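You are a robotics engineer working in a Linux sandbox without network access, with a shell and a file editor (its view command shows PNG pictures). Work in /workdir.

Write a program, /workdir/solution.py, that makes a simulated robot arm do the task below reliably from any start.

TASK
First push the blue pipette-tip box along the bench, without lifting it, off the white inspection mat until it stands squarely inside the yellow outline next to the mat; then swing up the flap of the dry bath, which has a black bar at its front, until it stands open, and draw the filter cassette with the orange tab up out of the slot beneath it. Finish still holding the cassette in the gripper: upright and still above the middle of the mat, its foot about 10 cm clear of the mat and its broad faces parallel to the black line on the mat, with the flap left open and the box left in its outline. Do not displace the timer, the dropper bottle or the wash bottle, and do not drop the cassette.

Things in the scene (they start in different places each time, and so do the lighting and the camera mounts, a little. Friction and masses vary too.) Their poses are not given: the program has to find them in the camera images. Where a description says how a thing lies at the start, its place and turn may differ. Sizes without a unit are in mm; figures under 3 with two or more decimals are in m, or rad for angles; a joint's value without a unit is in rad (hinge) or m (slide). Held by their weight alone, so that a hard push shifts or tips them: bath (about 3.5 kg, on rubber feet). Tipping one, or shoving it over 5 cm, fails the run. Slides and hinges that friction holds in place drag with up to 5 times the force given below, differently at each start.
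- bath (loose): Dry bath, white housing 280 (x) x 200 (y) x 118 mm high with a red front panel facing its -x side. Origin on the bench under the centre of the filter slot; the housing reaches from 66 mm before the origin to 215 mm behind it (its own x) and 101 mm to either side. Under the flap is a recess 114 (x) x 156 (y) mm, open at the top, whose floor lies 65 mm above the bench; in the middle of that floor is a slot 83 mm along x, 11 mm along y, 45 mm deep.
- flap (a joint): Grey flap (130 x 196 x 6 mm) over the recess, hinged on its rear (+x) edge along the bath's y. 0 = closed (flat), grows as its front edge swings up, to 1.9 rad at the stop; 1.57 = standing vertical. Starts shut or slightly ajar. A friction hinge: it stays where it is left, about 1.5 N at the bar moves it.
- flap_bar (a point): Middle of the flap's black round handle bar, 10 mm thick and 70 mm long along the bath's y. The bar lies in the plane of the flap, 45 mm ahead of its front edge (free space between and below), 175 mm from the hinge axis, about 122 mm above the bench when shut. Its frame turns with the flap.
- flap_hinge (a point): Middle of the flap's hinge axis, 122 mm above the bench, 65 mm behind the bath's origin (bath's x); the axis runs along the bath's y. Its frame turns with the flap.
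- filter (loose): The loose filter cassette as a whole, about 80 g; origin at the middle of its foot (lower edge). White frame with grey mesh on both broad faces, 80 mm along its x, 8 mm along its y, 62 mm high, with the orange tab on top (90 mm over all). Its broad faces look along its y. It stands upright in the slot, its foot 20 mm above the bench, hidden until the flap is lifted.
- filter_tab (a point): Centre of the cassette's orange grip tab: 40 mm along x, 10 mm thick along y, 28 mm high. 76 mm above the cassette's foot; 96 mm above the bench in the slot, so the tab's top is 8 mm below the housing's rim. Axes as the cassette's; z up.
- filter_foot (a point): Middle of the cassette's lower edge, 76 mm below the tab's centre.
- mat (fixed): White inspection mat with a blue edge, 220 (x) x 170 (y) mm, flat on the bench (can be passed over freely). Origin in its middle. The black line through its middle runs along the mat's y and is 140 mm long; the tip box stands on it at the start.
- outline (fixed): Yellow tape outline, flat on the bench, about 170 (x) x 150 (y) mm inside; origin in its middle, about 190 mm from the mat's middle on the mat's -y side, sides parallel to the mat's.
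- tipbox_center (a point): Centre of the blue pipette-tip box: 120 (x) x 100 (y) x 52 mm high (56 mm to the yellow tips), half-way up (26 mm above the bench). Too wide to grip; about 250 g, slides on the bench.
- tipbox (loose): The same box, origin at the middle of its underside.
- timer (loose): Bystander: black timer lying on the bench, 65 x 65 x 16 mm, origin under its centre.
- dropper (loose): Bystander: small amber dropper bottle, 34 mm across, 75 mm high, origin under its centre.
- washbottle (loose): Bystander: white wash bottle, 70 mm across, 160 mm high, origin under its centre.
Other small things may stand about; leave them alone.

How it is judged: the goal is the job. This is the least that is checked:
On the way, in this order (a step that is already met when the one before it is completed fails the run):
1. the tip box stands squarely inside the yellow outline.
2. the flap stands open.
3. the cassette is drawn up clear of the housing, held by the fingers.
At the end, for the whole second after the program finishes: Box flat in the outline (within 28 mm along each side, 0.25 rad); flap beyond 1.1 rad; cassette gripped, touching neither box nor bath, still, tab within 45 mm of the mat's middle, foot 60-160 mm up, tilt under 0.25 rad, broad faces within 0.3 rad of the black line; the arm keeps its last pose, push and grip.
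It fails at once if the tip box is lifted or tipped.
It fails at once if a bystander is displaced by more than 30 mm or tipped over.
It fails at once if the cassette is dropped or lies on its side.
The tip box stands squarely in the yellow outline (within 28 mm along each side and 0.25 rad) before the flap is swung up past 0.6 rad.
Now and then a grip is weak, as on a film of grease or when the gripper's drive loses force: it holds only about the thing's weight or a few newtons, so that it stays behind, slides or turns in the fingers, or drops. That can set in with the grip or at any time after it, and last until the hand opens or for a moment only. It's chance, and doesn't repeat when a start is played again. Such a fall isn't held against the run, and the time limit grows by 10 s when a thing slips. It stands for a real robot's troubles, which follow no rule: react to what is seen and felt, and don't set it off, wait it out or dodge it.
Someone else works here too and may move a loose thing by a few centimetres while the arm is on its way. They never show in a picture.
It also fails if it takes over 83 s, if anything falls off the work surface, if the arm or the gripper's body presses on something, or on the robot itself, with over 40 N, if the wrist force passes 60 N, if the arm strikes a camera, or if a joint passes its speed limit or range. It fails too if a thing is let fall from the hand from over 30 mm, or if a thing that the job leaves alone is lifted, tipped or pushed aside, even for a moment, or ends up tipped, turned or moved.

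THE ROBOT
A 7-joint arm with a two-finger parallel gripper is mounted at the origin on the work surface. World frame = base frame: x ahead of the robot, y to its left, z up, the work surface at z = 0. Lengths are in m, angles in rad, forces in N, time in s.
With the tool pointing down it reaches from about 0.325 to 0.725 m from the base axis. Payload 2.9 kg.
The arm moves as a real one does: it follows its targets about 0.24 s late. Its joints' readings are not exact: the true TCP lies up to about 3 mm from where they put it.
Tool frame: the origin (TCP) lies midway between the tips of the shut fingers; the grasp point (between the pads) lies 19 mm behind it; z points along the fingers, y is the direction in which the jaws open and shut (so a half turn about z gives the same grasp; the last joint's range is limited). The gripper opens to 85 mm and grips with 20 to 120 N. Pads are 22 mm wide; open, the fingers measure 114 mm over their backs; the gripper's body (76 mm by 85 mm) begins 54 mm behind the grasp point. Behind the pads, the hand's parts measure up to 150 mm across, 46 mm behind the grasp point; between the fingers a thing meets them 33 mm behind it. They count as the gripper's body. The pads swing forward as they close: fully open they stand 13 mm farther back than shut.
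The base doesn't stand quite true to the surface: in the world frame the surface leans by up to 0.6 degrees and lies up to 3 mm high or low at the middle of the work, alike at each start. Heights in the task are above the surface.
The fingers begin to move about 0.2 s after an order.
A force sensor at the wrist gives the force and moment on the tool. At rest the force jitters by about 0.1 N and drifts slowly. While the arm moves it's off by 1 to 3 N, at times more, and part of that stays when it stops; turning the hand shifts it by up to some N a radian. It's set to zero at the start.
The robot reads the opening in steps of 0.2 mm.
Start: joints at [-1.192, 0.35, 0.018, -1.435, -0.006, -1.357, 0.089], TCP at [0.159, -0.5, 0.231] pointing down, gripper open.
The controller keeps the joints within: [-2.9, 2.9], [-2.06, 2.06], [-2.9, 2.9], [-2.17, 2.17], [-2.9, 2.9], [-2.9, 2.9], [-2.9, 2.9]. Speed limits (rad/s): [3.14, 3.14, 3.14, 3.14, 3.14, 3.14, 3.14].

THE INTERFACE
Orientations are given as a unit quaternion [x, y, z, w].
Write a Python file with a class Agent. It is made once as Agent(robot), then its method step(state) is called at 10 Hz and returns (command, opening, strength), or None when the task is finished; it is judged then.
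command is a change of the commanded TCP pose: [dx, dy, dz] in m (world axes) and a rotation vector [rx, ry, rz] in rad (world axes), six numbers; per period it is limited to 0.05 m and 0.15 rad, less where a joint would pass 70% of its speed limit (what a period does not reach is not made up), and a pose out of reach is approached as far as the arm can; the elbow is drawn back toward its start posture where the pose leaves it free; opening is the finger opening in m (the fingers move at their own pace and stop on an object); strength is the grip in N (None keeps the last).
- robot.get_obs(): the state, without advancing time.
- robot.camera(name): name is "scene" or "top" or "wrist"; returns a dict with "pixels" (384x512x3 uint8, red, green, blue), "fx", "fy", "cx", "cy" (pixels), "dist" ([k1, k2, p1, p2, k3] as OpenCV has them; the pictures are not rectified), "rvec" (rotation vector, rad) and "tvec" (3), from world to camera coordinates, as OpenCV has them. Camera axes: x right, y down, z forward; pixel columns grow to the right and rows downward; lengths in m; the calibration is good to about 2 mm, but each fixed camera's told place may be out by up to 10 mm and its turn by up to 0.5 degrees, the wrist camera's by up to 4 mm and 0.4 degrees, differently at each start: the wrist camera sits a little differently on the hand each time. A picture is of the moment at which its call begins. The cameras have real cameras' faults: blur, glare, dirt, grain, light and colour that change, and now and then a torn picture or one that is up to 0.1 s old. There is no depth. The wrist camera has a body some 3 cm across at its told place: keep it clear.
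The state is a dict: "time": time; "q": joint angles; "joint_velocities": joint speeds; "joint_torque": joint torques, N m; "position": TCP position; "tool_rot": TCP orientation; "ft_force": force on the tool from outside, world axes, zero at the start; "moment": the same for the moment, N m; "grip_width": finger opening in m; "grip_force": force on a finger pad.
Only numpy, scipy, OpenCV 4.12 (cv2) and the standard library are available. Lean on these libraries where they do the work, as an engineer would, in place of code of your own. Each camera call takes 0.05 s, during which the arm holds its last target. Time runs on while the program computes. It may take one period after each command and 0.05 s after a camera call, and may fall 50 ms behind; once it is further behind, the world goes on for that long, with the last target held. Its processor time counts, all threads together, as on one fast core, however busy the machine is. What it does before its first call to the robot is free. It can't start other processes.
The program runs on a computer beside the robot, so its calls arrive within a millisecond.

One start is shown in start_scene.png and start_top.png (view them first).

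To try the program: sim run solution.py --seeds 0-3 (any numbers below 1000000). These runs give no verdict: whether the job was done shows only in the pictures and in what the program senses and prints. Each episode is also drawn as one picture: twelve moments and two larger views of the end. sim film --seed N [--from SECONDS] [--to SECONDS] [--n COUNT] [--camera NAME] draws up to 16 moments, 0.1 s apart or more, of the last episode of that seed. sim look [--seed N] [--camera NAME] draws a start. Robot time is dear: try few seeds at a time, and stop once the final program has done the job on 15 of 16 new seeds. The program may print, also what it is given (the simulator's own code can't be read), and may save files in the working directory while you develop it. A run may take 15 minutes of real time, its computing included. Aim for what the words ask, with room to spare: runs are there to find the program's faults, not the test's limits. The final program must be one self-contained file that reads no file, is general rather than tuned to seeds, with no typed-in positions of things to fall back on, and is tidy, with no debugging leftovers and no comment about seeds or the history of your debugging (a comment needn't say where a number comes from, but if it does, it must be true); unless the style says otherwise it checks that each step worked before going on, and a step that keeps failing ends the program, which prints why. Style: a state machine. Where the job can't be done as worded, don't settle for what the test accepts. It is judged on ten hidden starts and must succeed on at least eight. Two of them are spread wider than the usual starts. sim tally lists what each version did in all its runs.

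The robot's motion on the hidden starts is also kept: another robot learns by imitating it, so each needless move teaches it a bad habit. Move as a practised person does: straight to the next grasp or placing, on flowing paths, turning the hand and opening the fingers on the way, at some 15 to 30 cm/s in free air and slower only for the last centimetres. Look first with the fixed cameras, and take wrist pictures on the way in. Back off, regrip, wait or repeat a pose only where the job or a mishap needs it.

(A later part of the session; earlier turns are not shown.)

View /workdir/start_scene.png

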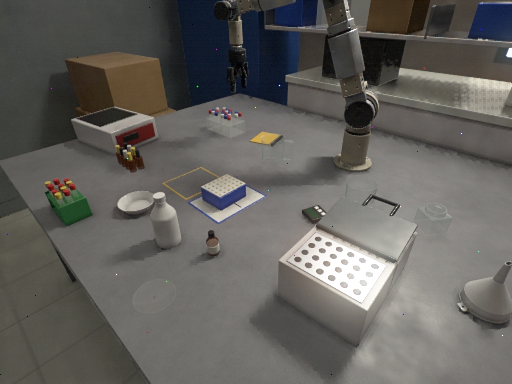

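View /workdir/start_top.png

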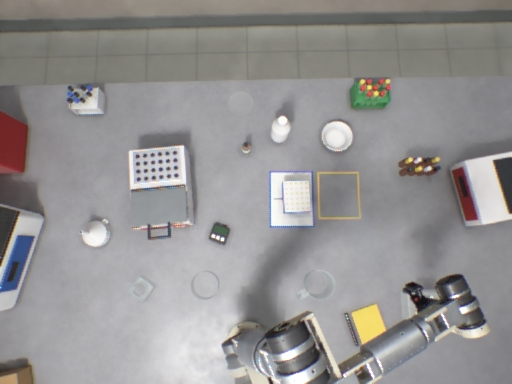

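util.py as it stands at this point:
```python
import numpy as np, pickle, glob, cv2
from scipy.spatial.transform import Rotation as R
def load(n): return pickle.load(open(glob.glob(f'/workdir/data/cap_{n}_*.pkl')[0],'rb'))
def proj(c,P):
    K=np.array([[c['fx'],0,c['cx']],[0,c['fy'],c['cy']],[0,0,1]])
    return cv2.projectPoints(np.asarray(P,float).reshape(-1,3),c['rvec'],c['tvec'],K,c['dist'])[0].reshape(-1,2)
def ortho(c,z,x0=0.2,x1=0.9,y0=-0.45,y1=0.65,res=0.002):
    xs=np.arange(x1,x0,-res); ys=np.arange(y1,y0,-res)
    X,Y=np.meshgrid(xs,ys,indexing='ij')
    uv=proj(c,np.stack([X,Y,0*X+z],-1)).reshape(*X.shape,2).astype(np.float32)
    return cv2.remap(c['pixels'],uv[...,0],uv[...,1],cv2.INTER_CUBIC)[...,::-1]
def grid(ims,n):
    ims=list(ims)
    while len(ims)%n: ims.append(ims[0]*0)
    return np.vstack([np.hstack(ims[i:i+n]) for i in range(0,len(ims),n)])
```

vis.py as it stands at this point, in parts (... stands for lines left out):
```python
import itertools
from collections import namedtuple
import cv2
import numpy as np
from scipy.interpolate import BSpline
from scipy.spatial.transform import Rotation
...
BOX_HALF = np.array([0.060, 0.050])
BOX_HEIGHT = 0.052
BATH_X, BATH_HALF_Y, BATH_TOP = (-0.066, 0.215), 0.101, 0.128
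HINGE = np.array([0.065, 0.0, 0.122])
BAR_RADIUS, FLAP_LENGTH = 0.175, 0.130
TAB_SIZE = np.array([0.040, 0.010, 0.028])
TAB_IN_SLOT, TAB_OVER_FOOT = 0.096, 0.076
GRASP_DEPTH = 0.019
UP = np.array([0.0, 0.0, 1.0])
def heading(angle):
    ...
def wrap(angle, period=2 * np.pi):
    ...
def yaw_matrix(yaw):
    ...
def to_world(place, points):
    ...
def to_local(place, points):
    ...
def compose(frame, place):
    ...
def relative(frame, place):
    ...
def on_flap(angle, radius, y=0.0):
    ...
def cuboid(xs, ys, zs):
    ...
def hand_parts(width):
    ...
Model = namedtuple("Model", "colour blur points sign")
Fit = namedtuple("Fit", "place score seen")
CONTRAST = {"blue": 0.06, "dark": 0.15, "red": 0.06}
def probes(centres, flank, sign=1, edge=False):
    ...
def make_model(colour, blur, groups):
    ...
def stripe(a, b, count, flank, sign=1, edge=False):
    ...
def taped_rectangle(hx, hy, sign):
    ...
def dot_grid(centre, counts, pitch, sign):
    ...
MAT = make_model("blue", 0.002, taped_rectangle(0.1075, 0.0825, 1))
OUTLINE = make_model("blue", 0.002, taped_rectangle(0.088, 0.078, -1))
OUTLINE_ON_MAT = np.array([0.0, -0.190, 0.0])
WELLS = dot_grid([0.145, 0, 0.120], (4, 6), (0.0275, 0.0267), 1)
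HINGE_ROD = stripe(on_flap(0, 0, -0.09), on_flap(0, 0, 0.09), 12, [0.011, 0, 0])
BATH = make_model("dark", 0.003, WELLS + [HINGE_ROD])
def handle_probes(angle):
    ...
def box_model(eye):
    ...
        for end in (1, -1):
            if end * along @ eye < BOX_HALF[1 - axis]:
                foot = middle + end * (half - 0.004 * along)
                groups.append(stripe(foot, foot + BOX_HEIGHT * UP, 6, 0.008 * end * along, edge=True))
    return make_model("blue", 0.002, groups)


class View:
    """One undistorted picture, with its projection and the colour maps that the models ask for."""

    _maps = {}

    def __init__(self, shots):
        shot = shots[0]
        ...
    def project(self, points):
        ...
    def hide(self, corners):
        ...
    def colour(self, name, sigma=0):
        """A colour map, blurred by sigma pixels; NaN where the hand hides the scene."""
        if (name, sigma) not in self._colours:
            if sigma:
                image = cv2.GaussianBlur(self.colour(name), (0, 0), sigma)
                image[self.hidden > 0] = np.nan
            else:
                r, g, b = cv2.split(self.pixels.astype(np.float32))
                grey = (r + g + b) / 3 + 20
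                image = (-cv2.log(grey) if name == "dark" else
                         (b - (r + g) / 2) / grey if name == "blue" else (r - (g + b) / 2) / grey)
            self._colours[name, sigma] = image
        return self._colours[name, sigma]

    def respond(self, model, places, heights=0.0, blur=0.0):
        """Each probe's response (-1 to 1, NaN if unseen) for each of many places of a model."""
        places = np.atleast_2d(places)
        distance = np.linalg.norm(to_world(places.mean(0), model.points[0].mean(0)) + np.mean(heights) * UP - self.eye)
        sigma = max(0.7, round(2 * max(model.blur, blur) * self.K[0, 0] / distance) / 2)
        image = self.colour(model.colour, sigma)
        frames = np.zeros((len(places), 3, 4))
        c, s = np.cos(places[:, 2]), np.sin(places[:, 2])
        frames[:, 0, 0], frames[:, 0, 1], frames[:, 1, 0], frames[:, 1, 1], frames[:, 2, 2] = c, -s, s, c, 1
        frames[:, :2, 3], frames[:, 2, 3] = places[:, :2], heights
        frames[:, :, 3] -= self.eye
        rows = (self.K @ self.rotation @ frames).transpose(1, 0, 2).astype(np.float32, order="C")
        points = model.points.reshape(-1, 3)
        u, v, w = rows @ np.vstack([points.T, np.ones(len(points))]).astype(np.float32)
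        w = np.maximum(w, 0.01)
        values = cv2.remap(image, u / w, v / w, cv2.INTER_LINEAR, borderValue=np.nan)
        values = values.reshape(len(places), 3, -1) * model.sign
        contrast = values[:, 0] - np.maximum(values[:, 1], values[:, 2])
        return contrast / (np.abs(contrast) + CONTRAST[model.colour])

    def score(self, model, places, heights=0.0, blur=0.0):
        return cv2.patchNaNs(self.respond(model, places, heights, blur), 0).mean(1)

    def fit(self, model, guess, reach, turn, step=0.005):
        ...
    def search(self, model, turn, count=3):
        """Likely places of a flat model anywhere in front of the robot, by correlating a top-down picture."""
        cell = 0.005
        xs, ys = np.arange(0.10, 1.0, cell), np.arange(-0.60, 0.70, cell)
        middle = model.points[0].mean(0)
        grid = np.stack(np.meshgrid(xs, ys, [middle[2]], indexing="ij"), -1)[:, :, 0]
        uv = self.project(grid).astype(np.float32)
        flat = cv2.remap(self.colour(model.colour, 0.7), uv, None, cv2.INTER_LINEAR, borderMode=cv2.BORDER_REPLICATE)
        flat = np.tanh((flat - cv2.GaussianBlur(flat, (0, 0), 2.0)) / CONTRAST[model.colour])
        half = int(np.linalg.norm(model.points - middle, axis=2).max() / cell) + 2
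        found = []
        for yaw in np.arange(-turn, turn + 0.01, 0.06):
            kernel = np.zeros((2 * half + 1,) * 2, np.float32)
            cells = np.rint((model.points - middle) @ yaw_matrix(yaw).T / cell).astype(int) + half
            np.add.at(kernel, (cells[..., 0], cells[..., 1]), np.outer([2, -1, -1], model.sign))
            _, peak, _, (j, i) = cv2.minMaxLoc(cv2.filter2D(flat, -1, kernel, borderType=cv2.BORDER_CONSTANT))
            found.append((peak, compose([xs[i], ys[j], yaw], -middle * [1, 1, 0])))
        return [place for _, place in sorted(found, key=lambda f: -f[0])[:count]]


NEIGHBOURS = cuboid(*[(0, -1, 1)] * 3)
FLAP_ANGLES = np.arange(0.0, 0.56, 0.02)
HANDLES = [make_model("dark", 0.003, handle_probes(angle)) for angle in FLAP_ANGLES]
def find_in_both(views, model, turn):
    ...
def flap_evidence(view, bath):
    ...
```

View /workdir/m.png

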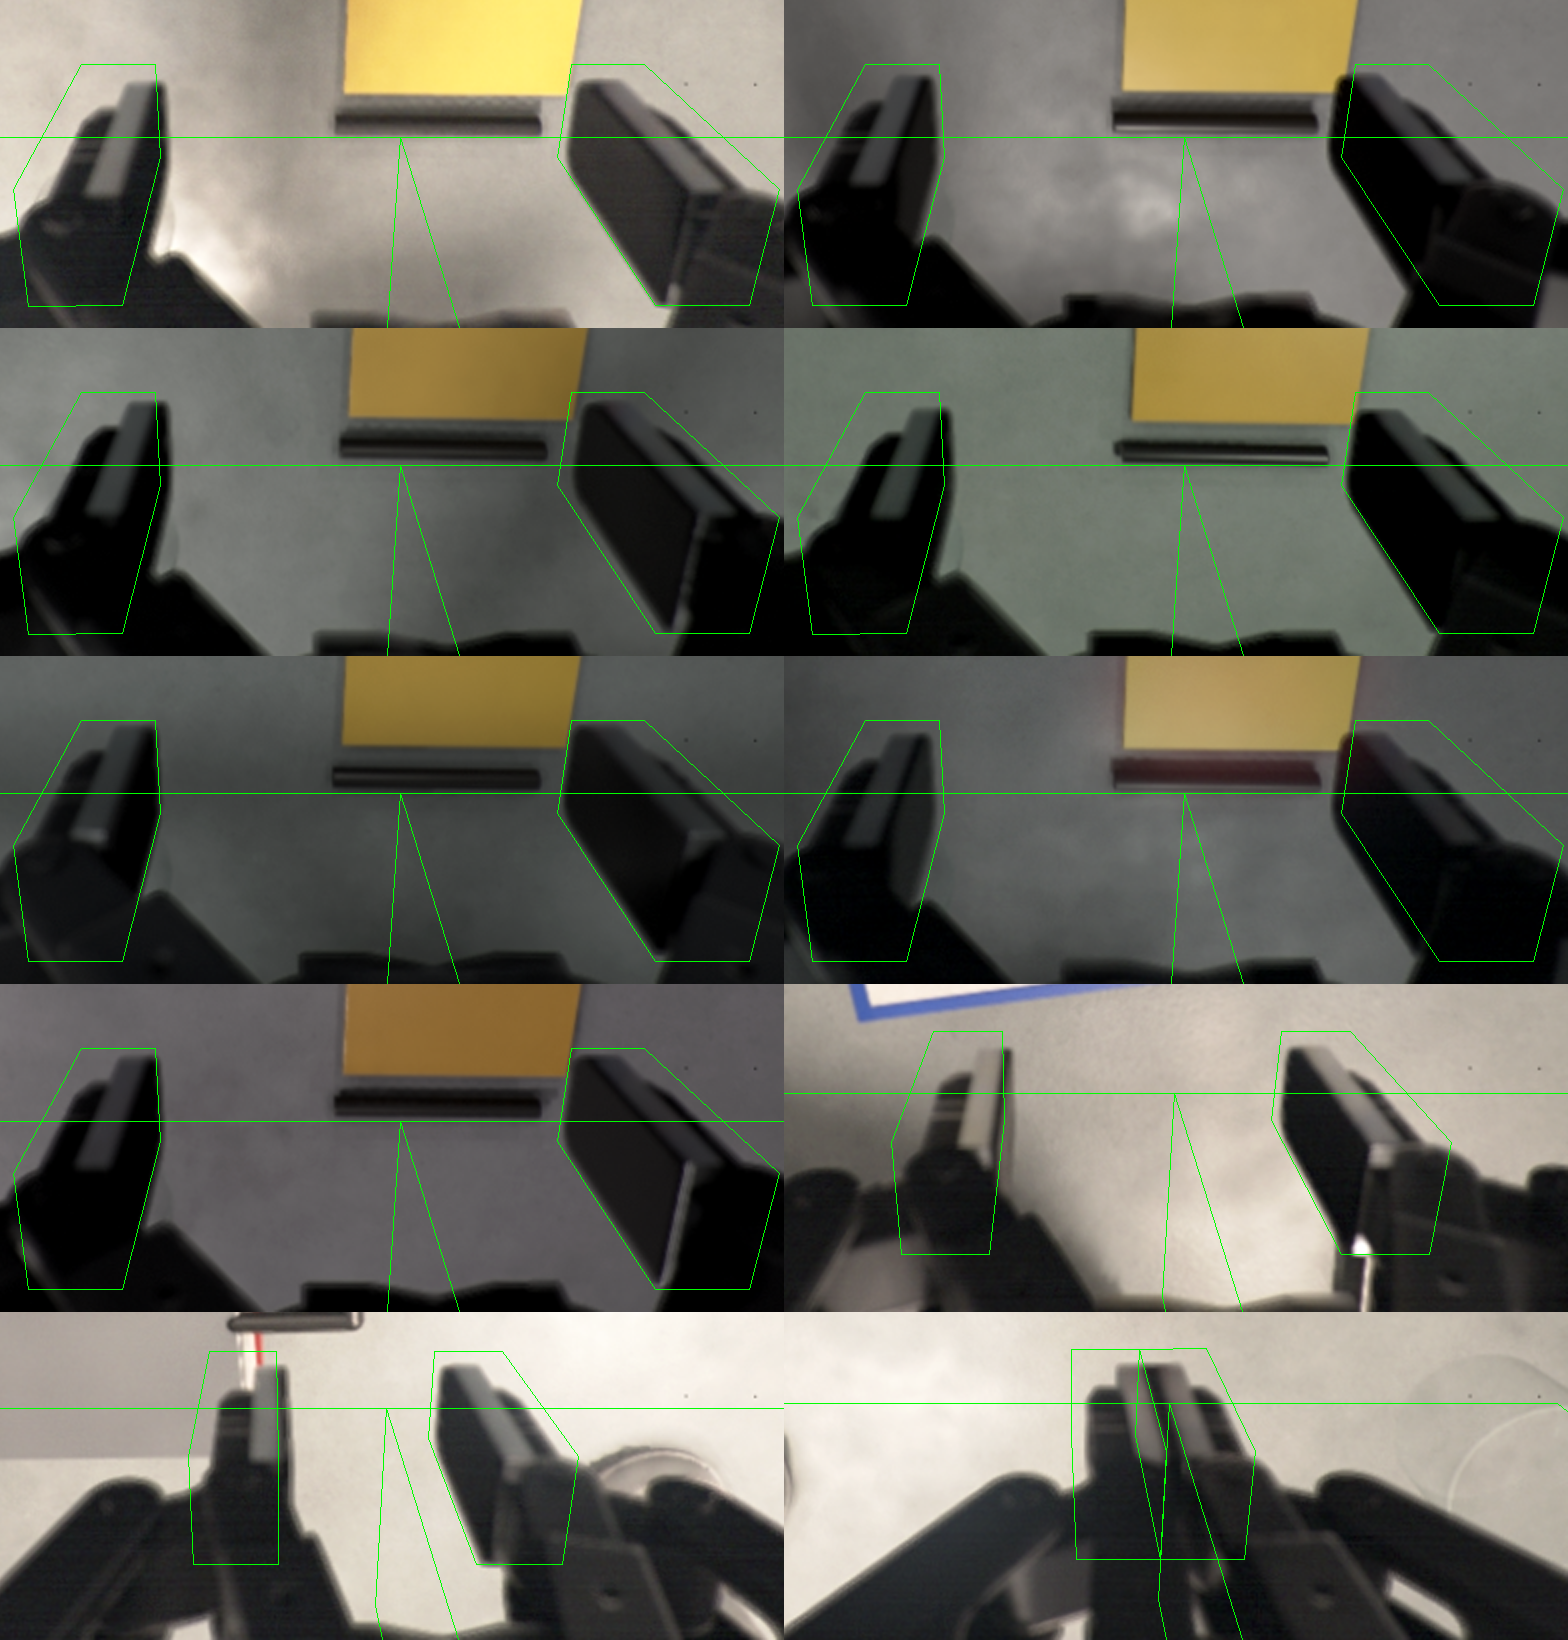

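```bash
cd /workdir; python3 - <<'E'
s=open('vis.py').read()
s=s.replace('''                image = (-cv2.log(grey) if''','''                image = (-cv2.log(cv2.max(r, g) + 20) if''')
s=s.replace('''        half = int(np.linalg.norm(model.points - middle, axis=2).max() / cell) + 2
''','''        half = int(np.linalg.norm(model.points - middle, axis=2).max() / cell) + 2
        flat = np.pad(flat, half)
''')
s=s.replace("cv2.filter2D(flat, -1, kernel, borderType=cv2.BORDER_CONSTANT)","cv2.matchTemplate(flat, kernel, cv2.TM_CCORR)")
s=s.replace('''        return cv2.patchNaNs(self.respond(model, places, heights, blur), 0).mean(1)
''','''        places = np.atleast_2d(places)
        return np.concatenate([cv2.patchNaNs(self.respond(model, places[i:i + 128], heights, blur), 0).mean(1)
                               for i in range(0, len(places), 128)])
''')
s=s.replace('''class View:''','''def bottle_model(profile, colour, sign, eye):
    """Probes across the silhouette of a turned shape, given as (radius, height) pairs, seen from the eye."""
    sight = eye / np.linalg.norm(eye)
    groups = []
    for (r0, z0), (r1, z1) in zip(profile, profile[1:]):
        for share in (0.1, 0.3, 0.5, 0.7, 0.9):
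            around = np.array([heading(a) for a in np.arange(0, 2 * np.pi, 0.1)])
            normals = around * (z1 - z0) + UP * (r0 - r1)
            normals /= np.linalg.norm(normals, axis=1, keepdims=True)
            surface = around * (r0 + share * (r1 - r0)) + UP * (z0 + share * (z1 - z0))
            rim = np.diff(np.sign(normals @ sight), append=np.sign(normals[0] @ sight)) != 0
            groups.append(probes(surface[rim] - 0.004 * normals[rim], 0.009 * normals[rim], sign, edge=True))
    return make_model(colour, 0.003, groups)


class View:''')
open('vis.py','w').write(s)
E
cat > t3.py <<'E'
from util import *
from vis import *
import time,sys
np.set_printoptions(precision=3,suppress=True,linewidth=220)
WASH=[(0.030,0),(0.035,0.004),(0.035,0.055),(0.035,0.11),(0.016,0.135),(0.016,0.156),(0.012,0.160)]
ims=[]
def amber(v,mat):
    cell=0.003
    g=np.stack(np.meshgrid(np.arange(-.25,.25,cell),np.arange(-.25,.25,cell),[0.052],indexing='ij'),-1)[:,:,0]
    uv=v.project(to_world(mat,g)).astype(np.float32)
    out=[]
    for c in ('dark','red'):
        f=cv2.remap(v.colour(c),uv,None,cv2.INTER_LINEAR)
        f=cv2.GaussianBlur(f,(0,0),2.5)
        ring=[np.roll(f,(int(round(10*np.cos(a))),int(round(10*np.sin(a)))),(0,1)) for a in np.arange(8)*np.pi/4]
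        out.append(np.maximum(f-np.sort(ring,0)[-2],0))
    m=np.sqrt(out[0]*out[1]); i=np.unravel_index(m.argmax(),m.shape); best=m[i]
    m2=m.copy(); m2[max(i[0]-10,0):i[0]+10,max(i[1]-10,0):i[1]+10]=0
    return g[i],best,m2.max()
for s in range(36):
    d=load(s); t=time.process_time()
    V=[View(d['top']),View(d['scene'][:1])]
    mats=find_in_both(V,MAT,0.5); t1=time.process_time()
    baths=find_in_both(V,BATH,1.1); t2=time.process_time()
    boxes=[v.fit(box_model(to_local(m.place,v.eye)),m.place,0.045,0.45,0.006) for v,m in zip(V[1:],mats[1:])]; t3=time.process_time()
    ev=[flap_evidence(v,b.place) for v,b in zip(V,baths)]
    g=cuboid(np.arange(-.25,.25,.007),np.arange(-.25,.25,.007),[0.])
    sc=[v.score(bottle_model(WASH,'dark',-1,to_local(m.place,v.eye)-[.15,0,.08]),to_world(m.place,g)+[0,0,m.place[2]]) for v,m in zip(V,mats)]
    w=g[(sc[0]+sc[1]).argmax()]; t4=time.process_time()
    dr,b1,b2=amber(V[0],mats[0].place)
    print(s,np.diff([t,t1,t2,t3,t4]),'flap',[(round(float(FLAP_ANGLES[e.argmax()]),2),round(float(e.max()),2)) for e in ev],'wash',w,np.array([x[(sc[0]+sc[1]).argmax()] for x in sc]),'drop',dr,'%.3f %.3f'%(b1,b2))
    c=dict(d['top'][0]); im=np.ascontiguousarray(ortho(c,0.0,.28,.86,-.33,.25,0.0018))
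    for p,r in((w,.035),(dr,.017)):
        p=to_world(mats[0].place,p); cv2.circle(im,(int((.25-p[1])/.0018),int((.86-p[0])/.0018)),int(r/.0018),(0,0,255),1)
    ims.append(im)
cv2.imwrite('m.png',grid(ims,6))
E
OMP_NUM_THREADS=1 OPENBLAS_NUM_THREADS=1 python3 t3.py
```

View /workdir/m.png

```text
0 [0.087 0.113 0.023 0.058] flap [(0.08, 0.47), (0.08, 0.55)] wash [ 0.226 -0.04   0.   ] [0.671 0.242] drop [0.242 0.026 0.052] 0.111 0.048
1 [0.064 0.096 0.023 0.058] flap [(0.12, 0.61), (0.06, 0.55)] wash [ 0.226 -0.012  0.   ] [0.573 0.338] drop [-0.01   0.23   0.052] 0.109 0.078
2 [0.057 0.095 0.022 0.055] flap [(0.0, 0.55), (0.02, 0.74)] wash [ 0.149 -0.04   0.   ] [0.584 0.471] drop [0.098 0.089 0.052] 0.153 0.047
3 [0.061 0.102 0.023 0.055] flap [(0.0, -0.05), (0.1, 0.77)] wash [ 0.205 -0.075  0.   ] [0.355 0.504] drop [0.134 0.038 0.052] 0.106 0.105
4 [0.061 0.095 0.023 0.057] flap [(0.16, 0.68), (0.14, 0.76)] wash [0.107 0.184 0.   ] [0.323 0.236] drop [0.227 0.077 0.052] 0.123 0.067
5 [0.062 0.1   0.023 0.056] flap [(0.06, 0.65), (0.02, 0.75)] wash [ 0.24  -0.019  0.   ] [0.558 0.342] drop [0.131 0.221 0.052] 0.077 0.067
6 [0.059 0.097 0.022 0.055] flap [(0.14, 0.65), (0.1, 0.7)] wash [ 0.072 -0.04   0.   ] [0.481 0.079] drop [-0.091  0.215  0.052] 0.061 0.021
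7 [0.06  0.098 0.023 0.057] flap [(0.0, 0.07), (0.12, 0.72)] wash [0.093 0.233 0.   ] [0.18  0.328] drop [0.239 0.221 0.052] 0.051 0.027
8 [0.061 0.104 0.022 0.056] flap [(0.0, 0.67), (0.0, 0.8)] wash [ 0.233 -0.012  0.   ] [0.608 0.001] drop [0.194 0.086 0.052] 0.113 0.031
9 [0.057 0.096 0.021 0.054] flap [(0.0, 0.51), (0.0, 0.79)] wash [ 0.002 -0.04   0.   ] [0.213 0.237] drop [ 0.071 -0.085  0.052] 0.038 0.034
10 [0.057 0.102 0.022 0.054] flap [(0.04, 0.68), (0.04, 0.75)] wash [ 0.205 -0.117  0.   ] [0.614 0.27 ] drop [0.155 0.011 0.052] 0.145 0.078
11 [0.058 0.107 0.023 0.057] flap [(0.14, 0.56), (0.14, 0.81)] wash [-0.054  0.205  0.   ] [0.21  0.115] drop [-0.046  0.239  0.052] 0.019 0.005
12 [0.058 0.094 0.023 0.054] flap [(0.26, 0.15), (0.12, 0.77)] wash [-0.089  0.051  0.   ] [0.388 0.122] drop [-0.127  0.203  0.052] 0.066 0.061
13 [0.056 0.099 0.022 0.056] flap [(0.1, 0.61), (0.12, 0.77)] wash [ 0.128 -0.075  0.   ] [0.56  0.419] drop [0.02  0.101 0.052] 0.101 0.029
14 [0.063 0.106 0.023 0.054] flap [(0.38, 0.07), (0.06, 0.77)] wash [0.142 0.212 0.   ] [0.276 0.36 ] drop [-0.202  0.113  0.052] 0.063 0.052
15 [0.061 0.101 0.023 0.057] flap [(0.0, 0.17), (0.04, 0.71)] wash [-0.096 -0.033  0.   ] [0.452 0.068] drop [ 0.167 -0.175  0.052] 0.085 0.067
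16 [0.059 0.096 0.023 0.055] flap [(0.06, 0.64), (0.0, 0.49)] wash [ 0.128 -0.082  0.   ] [ 0.495 -0.004] drop [0.065 0.131 0.052] 0.144 0.038
17 [0.064 0.1   0.023 0.058] flap [(0.16, 0.71), (0.1, 0.73)] wash [0.17  0.226 0.   ] [0.28  0.292] drop [-0.037  0.248  0.052] 0.135 0.078
18 [0.06  0.093 0.023 0.056] flap [(0.02, 0.67), (0.06, 0.72)] wash [-0.243  0.156  0.   ] [0.429 0.096] drop [-0.247  0.23   0.052] 0.029 0.026
19 [0.064 0.101 0.023 0.055] flap [(0.22, 0.24), (0.04, 0.72)] wash [ 0.163 -0.012  0.   ] [0.571 0.021] drop [ 0.086 -0.19   0.052] 0.063 0.057
20 [0.059 0.107 0.022 0.057] flap [(0.0, 0.65), (0.1, 0.82)] wash [0.17  0.002 0.   ] [0.583 0.099] drop [0.131 0.191 0.052] 0.124 0.064
21 [0.057 0.103 0.029 0.067] flap [(0.08, 0.08), (0.14, 0.64)] wash [0.184 0.058 0.   ] [0.298 0.267] drop [0.206 0.191 0.052] 0.135 0.053
22 [0.07  0.104 0.024 0.06 ] flap [(0.46, 0.06), (0.0, 0.75)] wash [0.226 0.121 0.   ] [0.565 0.492] drop [0.191 0.23  0.052] 0.088 0.040
23 [0.072 0.106 0.026 0.071] flap [(0.14, 0.48), (0.08, 0.77)] wash [-0.082 -0.04   0.   ] [0.439 0.047] drop [ 0.248 -0.184  0.052] 0.128 0.054
24 [0.066 0.103 0.023 0.057] flap [(0.4, -0.16), (0.1, 0.7)] wash [-0.089 -0.04   0.   ] [0.482 0.117] drop [0.059 0.185 0.052] 0.087 0.054
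25 [0.06  0.098 0.022 0.055] flap [(0.0, 0.07), (0.0, 0.64)] wash [-0.138  0.226  0.   ] [0.408 0.069] drop [0.167 0.062 0.052] 0.061 0.060
26 [0.059 0.096 0.023 0.056] flap [(0.12, 0.67), (0.06, 0.47)] wash [ 0.184 -0.033  0.   ] [0.556 0.335] drop [0.182 0.083 0.052] 0.148 0.054
27 [0.06  0.099 0.024 0.056] flap [(0.3, -0.01), (0.02, 0.74)] wash [-0.089  0.093  0.   ] [0.422 0.08 ] drop [ 0.167 -0.232  0.052] 0.090 0.089
28 [0.058 0.095 0.022 0.056] flap [(0.46, -0.01), (0.08, 0.77)] wash [0.058 0.051 0.   ] [0.311 0.204] drop [ 0.023 -0.241  0.052] 0.106 0.095
29 [0.058 0.1   0.022 0.056] flap [(0.0, 0.62), (0.0, 0.47)] wash [0.198 0.023 0.   ] [0.576 0.413] drop [-0.112  0.248  0.052] 0.086 0.054
30 [0.055 0.1   0.022 0.055] flap [(0.1, 0.32), (0.04, 0.79)] wash [-0.089  0.044  0.   ] [0.416 0.086] drop [ 0.245 -0.121  0.052] 0.065 0.050
31 [0.059 0.107 0.033 0.092] flap [(0.16, 0.62), (0.16, 0.81)] wash [0.212 0.1   0.   ] [0.534 0.276] drop [0.005 0.248 0.052] 0.107 0.071
32 [0.064 0.096 0.023 0.056] flap [(0.1, 0.45), (0.14, 0.58)] wash [ 0.219 -0.103  0.   ] [0.489 0.314] drop [-0.01   0.191  0.052] 0.048 0.040
33 [0.059 0.099 0.025 0.057] flap [(0.0, 0.63), (0.04, 0.7)] wash [0.233 0.009 0.   ] [0.609 0.258] drop [0.194 0.11  0.052] 0.125 0.054
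34 [0.061 0.101 0.023 0.053] flap [(0.0, 0.34), (0.1, 0.63)] wash [0.121 0.17  0.   ] [0.228 0.337] drop [ 0.203 -0.076  0.052] 0.113 0.081
35 [0.061 0.099 0.023 0.055] flap [(0.12, 0.61), (0.12, 0.36)] wash [ 0.072 -0.04   0.   ] [0.431 0.043] drop [-0.001  0.23   0.052] 0.080 0.041
```

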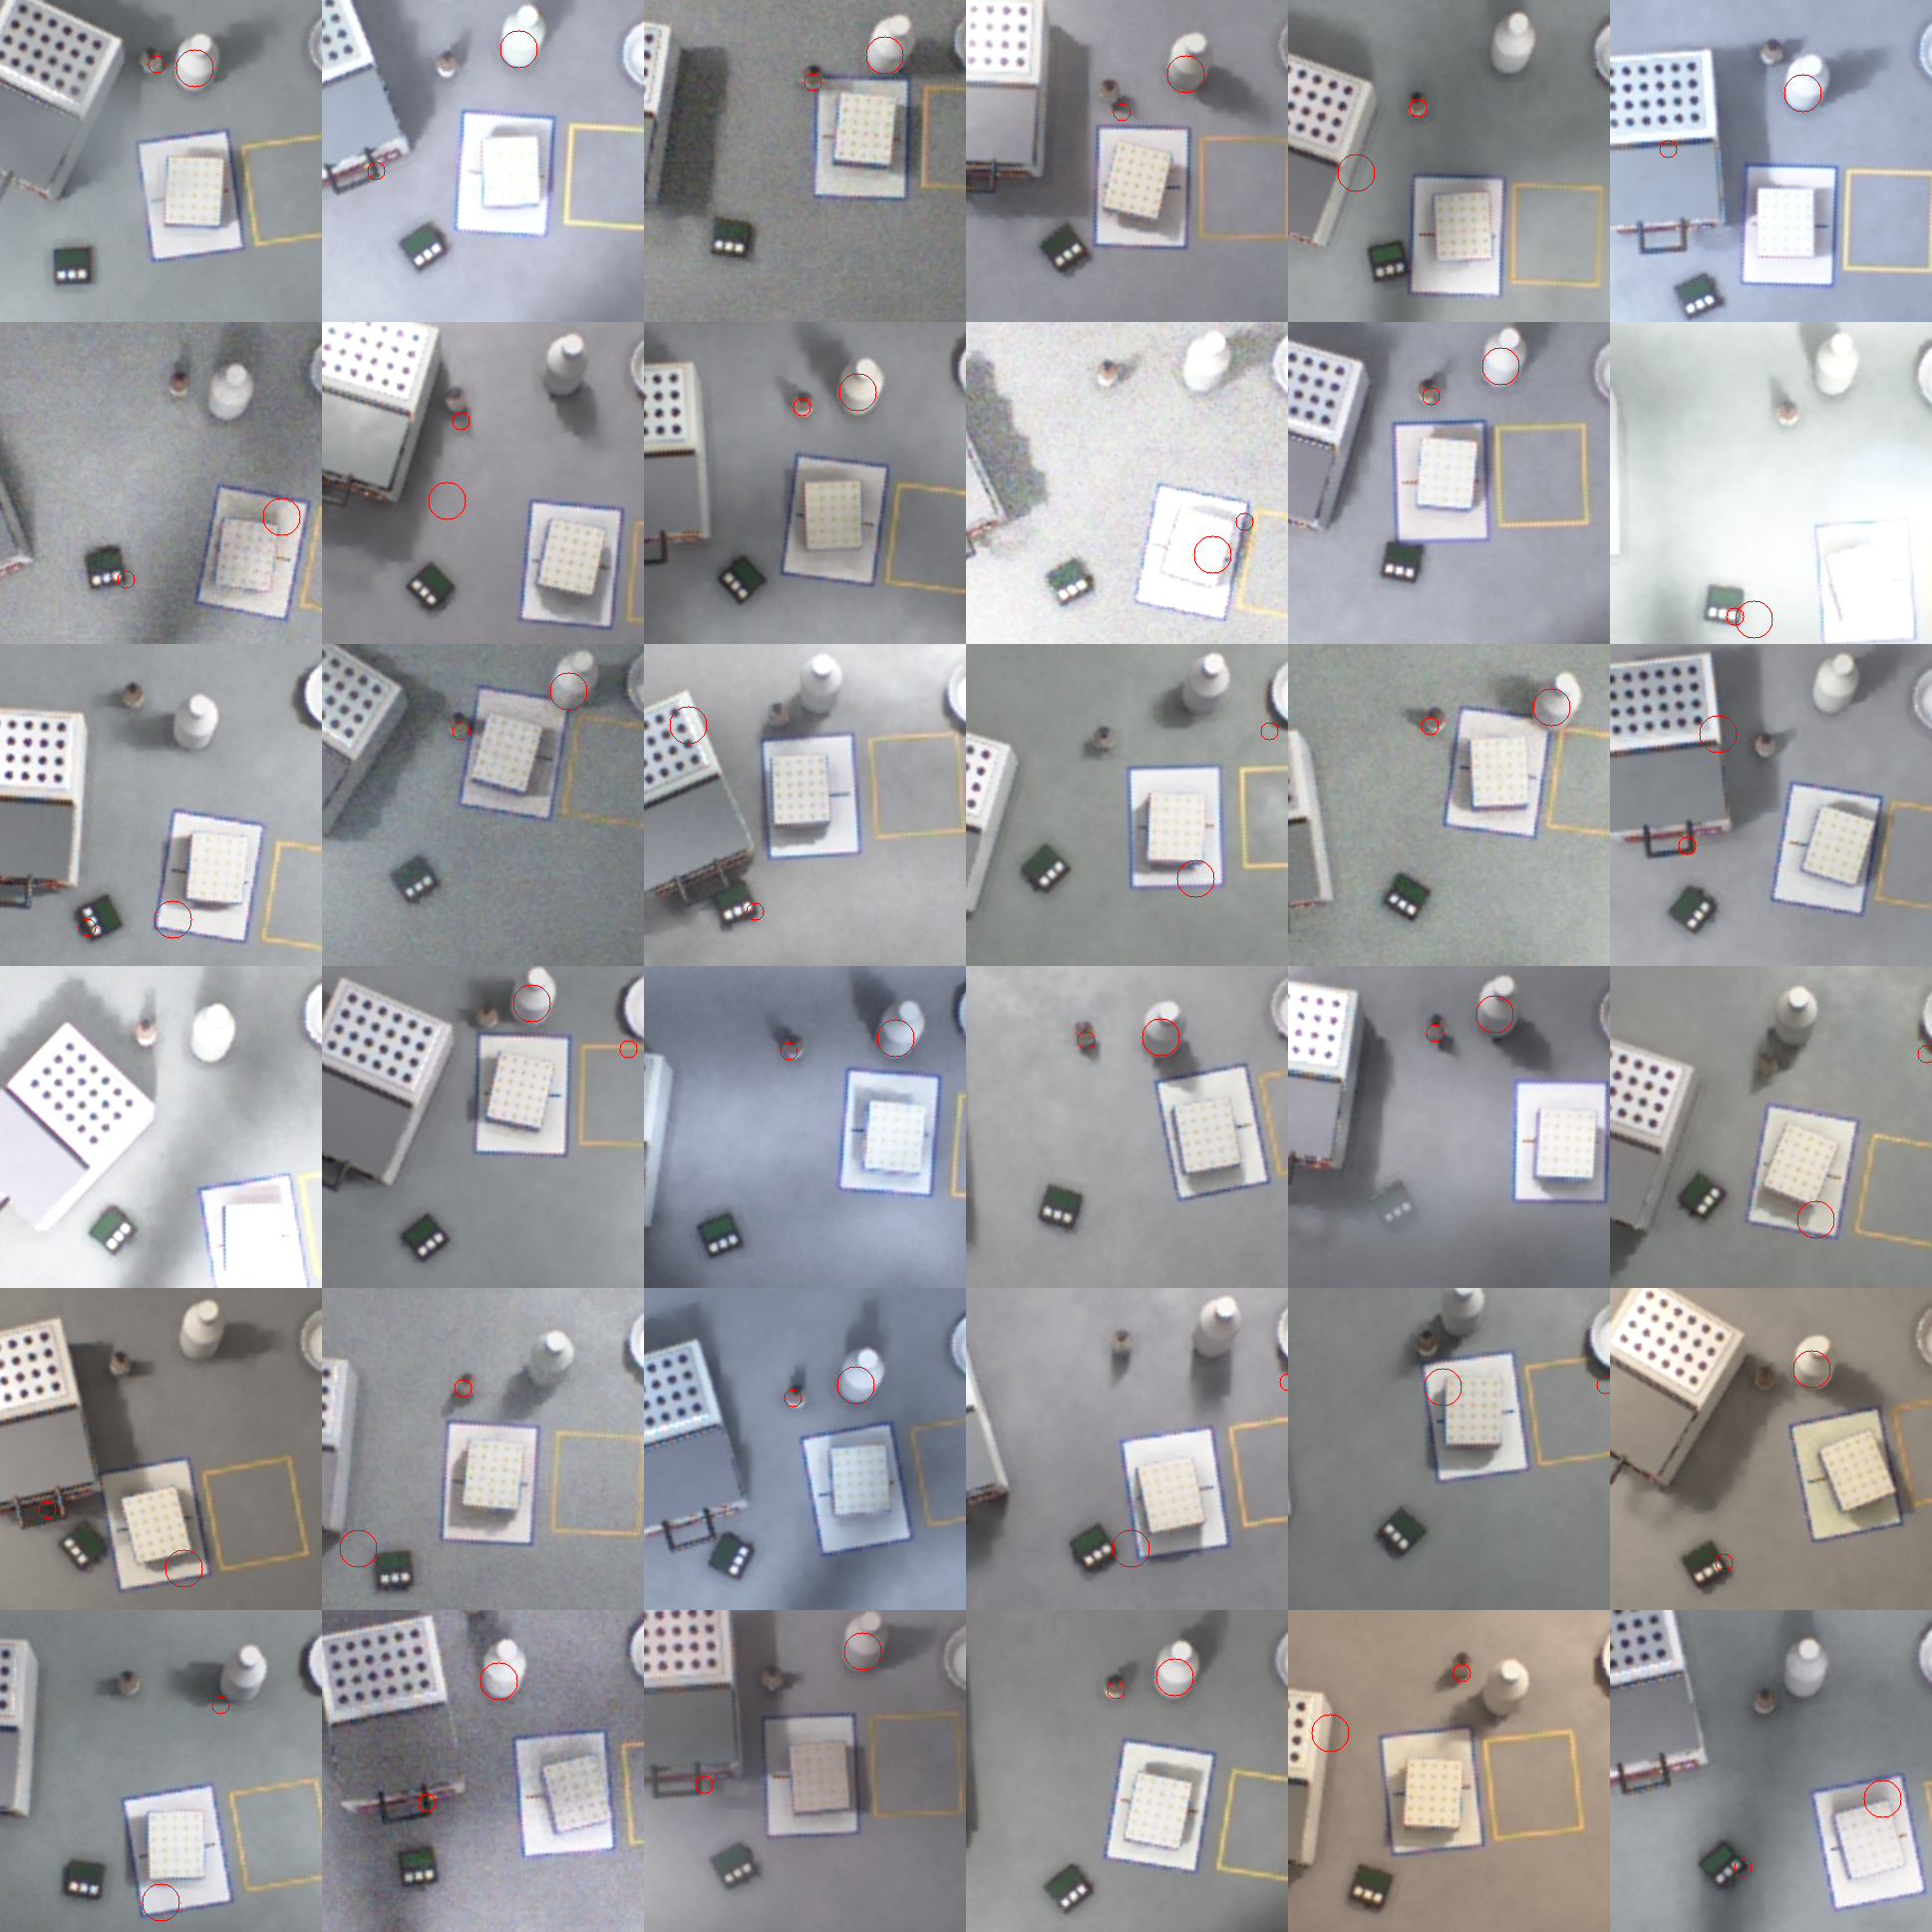

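```bash
cd /workdir; cat > t3.py <<'E'
from util import *
from vis import *
import time,sys
np.set_printoptions(precision=3,suppress=True,linewidth=220)
WASH=[(0.030,0),(0.035,0.004),(0.035,0.055),(0.035,0.11),(0.016,0.135),(0.016,0.156),(0.012,0.160)]
ims=[]
def outside(P,place,xs,hy):
    l=to_local(place,P); return np.hypot(np.maximum(0,np.maximum(xs[0]-l[...,0],l[...,0]-xs[1])),np.maximum(0,abs(l[...,1])-hy))
for s in range(36):
    d=load(s); t=time.process_time()
    V=[View(d['top']),View(d['scene'][:1])]
    mats=find_in_both(V,MAT,0.5); baths=find_in_both(V,BATH,1.1); mat=mats[0].place; bath=baths[0].place
    box=compose(mat,relative(mats[1].place,V[1].fit(box_model(to_local(mats[1].place,V[1].eye)),mats[1].place,0.045,0.45,0.006).place))
    v=V[0]
    g=to_world(mat,cuboid(np.arange(-.15,.45,.004),np.arange(-.15,.3,.004),[0.045]))
    rgb=cv2.GaussianBlur(v.pixels.astype(np.float32),(0,0),2.2)
    r,gg,b=cv2.split(rgb); red=(r-(gg+b)/2)/((r+gg+b)/3+20)
    uv=v.project(g).astype(np.float32)
    ring=np.array([heading(a)[:2] for a in np.arange(12)*np.pi/6],np.float32)*9
    c=cv2.remap(red,uv[:,None],None,1)[:,0]; o=cv2.remap(red,uv[:,None]+ring,None,1)
    m=c-np.percentile(o,70,axis=1)
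    free=(outside(g,bath,(-.09,.215),.101)>.015)&(outside(g,box,(-.06,.06),.05)>.015)
    m=m*free*(outside(g,compose(mat,OUTLINE_ON_MAT),(-.1,.1),.09)>.02)
    dr=g[m.argmax()]; far=np.linalg.norm(g-dr,axis=1)>.03
    g2=to_world(mat,cuboid(np.arange(-.15,.5,.006),np.arange(-.2,.25,.006),[0.]))
    ok=(outside(g2,bath,(-.07,.215),.101)>.03)&(outside(g2,box,(-.06,.06),.05)>.035)
    sc=v.score(bottle_model(WASH,'dark',-1,v.eye-to_world(mat,[.15,0,.08])),g2)*ok
    w=g2[sc.argmax()]
    print(s,'drop %.3f %.3f'%(m.max(),m[far].max()),'wash %.2f %.2f'%(sc.max(),sc[np.linalg.norm(g2-w,axis=1)>.05].max()),to_local(box,dr)[:2],to_local(box,w)[:2])
    c=dict(d['top'][0]); im=np.ascontiguousarray(ortho(c,0.0,.28,.86,-.33,.25,0.0018))
    for p,r in((w,.035),(dr,.017)):
        cv2.circle(im,(int((.25-p[1])/.0018),int((.86-p[0])/.0018)),int(r/.0018),(0,0,255),1)
    ims.append(im)
cv2.imwrite('m.png',grid(ims,6))
E
OMP_NUM_THREADS=1 OPENBLAS_NUM_THREADS=1 python3 t3.py
```

View /workdir/m.png

```text
0 drop 0.119 0.059 wash 0.66 0.39 [0.228 0.081] [0.222 0.007]
1 drop 0.096 0.042 wash 0.62 0.29 [0.191 0.101] [ 0.233 -0.033]
2 drop 0.107 0.033 wash 0.64 0.35 [0.081 0.1  ] [ 0.152 -0.033]
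3 drop 0.113 0.076 wash 0.39 0.35 [0.144 0.078] [ 0.224 -0.044]
4 drop 0.143 0.080 wash 0.63 0.39 [0.216 0.072] [ 0.314 -0.106]
5 drop 0.113 0.054 wash 0.65 0.35 [0.302 0.025] [ 0.255 -0.036]
6 drop 0.180 0.109 wash 0.57 0.36 [0.28  0.157] [0.283 0.065]
7 drop 0.077 0.053 wash 0.43 0.39 [0.226 0.257] [ 0.348 -0.105]
8 drop 0.133 0.067 wash 0.59 0.35 [0.197 0.043] [ 0.226 -0.053]
9 drop 0.085 0.042 wash 0.46 0.30 [0.249 0.235] [0.317 0.075]
10 drop 0.147 0.064 wash 0.62 0.35 [0.138 0.044] [ 0.213 -0.082]
11 drop 0.099 0.027 wash 0.35 0.26 [0.317 0.046] [ 0.374 -0.055]
12 drop 0.146 0.082 wash 0.46 0.39 [0.285 0.171] [-0.1   -0.026]
13 drop 0.123 0.043 wash 0.57 0.39 [0.02  0.096] [ 0.156 -0.083]
14 drop 0.065 0.027 wash 0.46 0.34 [0.132 0.024] [-0.095 -0.06 ]
15 drop 0.064 0.031 wash 0.33 0.32 [0.147 0.131] [-0.099  0.032]
16 drop 0.145 0.043 wash 0.51 0.32 [0.094 0.101] [ 0.11  -0.109]
17 drop 0.121 0.048 wash 0.60 0.41 [0.133 0.178] [0.269 0.088]
18 drop 0.110 0.033 wash 0.48 0.35 [0.363 0.184] [0.36  0.054]
19 drop 0.133 0.033 wash 0.57 0.32 [0.114 0.082] [0.164 0.012]
20 drop 0.107 0.052 wash 0.62 0.42 [0.141 0.192] [0.196 0.005]
21 drop 0.105 0.039 wash 0.37 0.30 [0.209 0.177] [ 0.164 -0.214]
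22 drop 0.089 0.053 wash 0.55 0.44 [0.188 0.235] [0.228 0.134]
23 drop 0.101 0.052 wash 0.37 0.36 [0.139 0.118] [-0.093 -0.065]
24 drop 0.106 0.042 wash 0.61 0.35 [ 0.292 -0.004] [ 0.314 -0.16 ]
25 drop 0.096 0.039 wash 0.44 0.36 [0.146 0.064] [-0.162  0.225]
26 drop 0.125 0.054 wash 0.62 0.40 [0.153 0.098] [ 0.182 -0.02 ]
27 drop 0.097 0.085 wash 0.42 0.31 [-0.087  0.157] [-0.079  0.084]
28 drop 0.136 0.031 wash 0.44 0.32 [0.12 0.08] [-0.094 -0.061]
29 drop 0.144 0.069 wash 0.57 0.35 [0.206 0.097] [0.203 0.004]
30 drop 0.134 0.133 wash 0.57 0.40 [-0.074  0.18 ] [ 0.297 -0.125]
31 drop 0.157 0.086 wash 0.61 0.43 [0.371 0.096] [0.242 0.072]
32 drop 0.100 0.039 wash 0.53 0.30 [0.179 0.068] [ 0.233 -0.101]
33 drop 0.144 0.034 wash 0.65 0.45 [0.196 0.115] [0.254 0.017]
34 drop 0.097 0.020 wash 0.38 0.30 [ 0.225 -0.039] [-0.149  0.171]
35 drop 0.176 0.050 wash 0.58 0.40 [0.279 0.111] [0.318 0.032]
```

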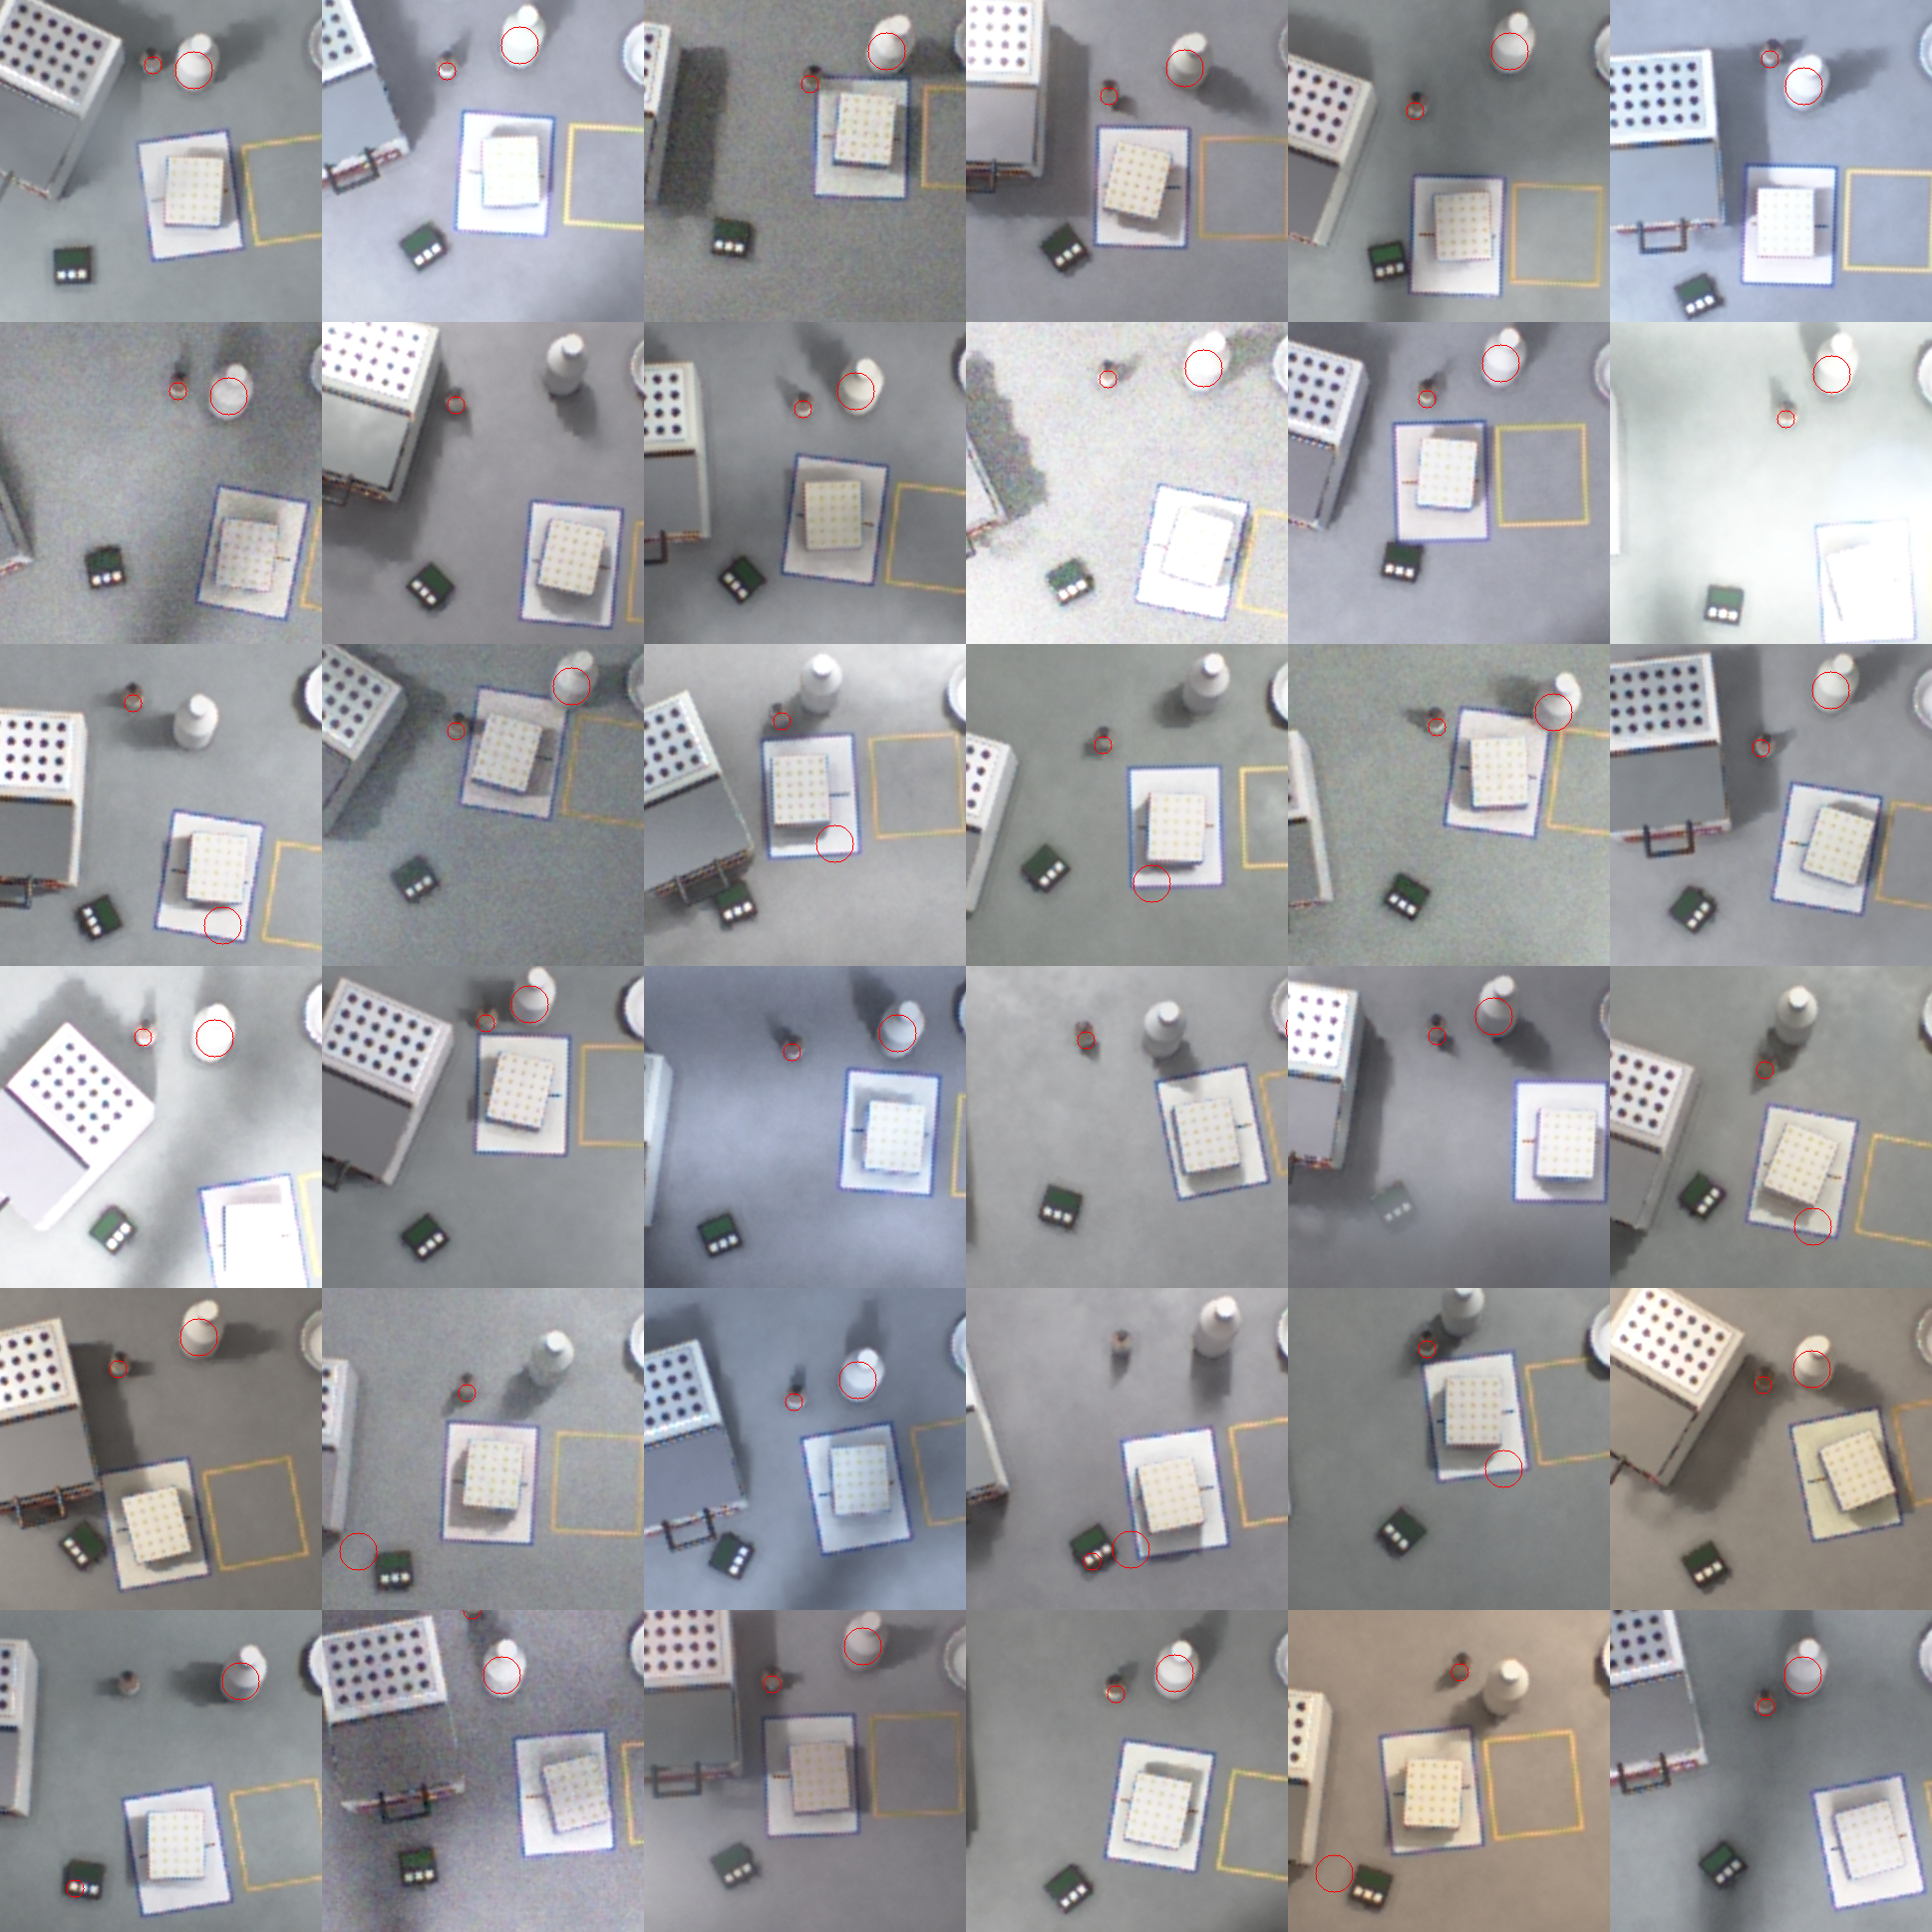

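```bash
cd /workdir; cat > lag.py <<'E'
from util import *
from scipy.optimize import least_squares
log,_=pickle.load(open('data/ex1.pkl','rb'))
t=np.array([l[0]['time'] for l in log]);P=np.array([l[0]['position'] for l in log]);C=np.array([l[2] for l in log])
ts=t[1:]-0.1; T=np.arange(0,t[-1],0.005)
kn=np.c_[ts,ts+0.0999].ravel(); kv=np.stack([np.vstack([P[:1],C[:-2]]),C[:-1]],1).reshape(-1,3)
U=np.stack([np.interp(T,kn,kv[:,i]) for i in range(3)],1)
from scipy.signal import lfilter
def res(x):
    a=np.exp(-0.005/x[1]); Y=lfilter([1-a],[1,-a],U-U[0],axis=0)+U[0]
    return (np.stack([np.interp(t-x[0],T,Y[:,i]) for i in range(3)],1)+x[2:]-P).ravel()
r=least_squares(res,[.1,.15,0,0,0]); print(r.x,r.fun.std(),abs(r.fun).max())
E
python3 lag.py
```

```text
[ 0.13430629  0.10879727 -0.00090265 -0.00193642  0.00281832] 0.001560411320873092 0.006533481530440977
```

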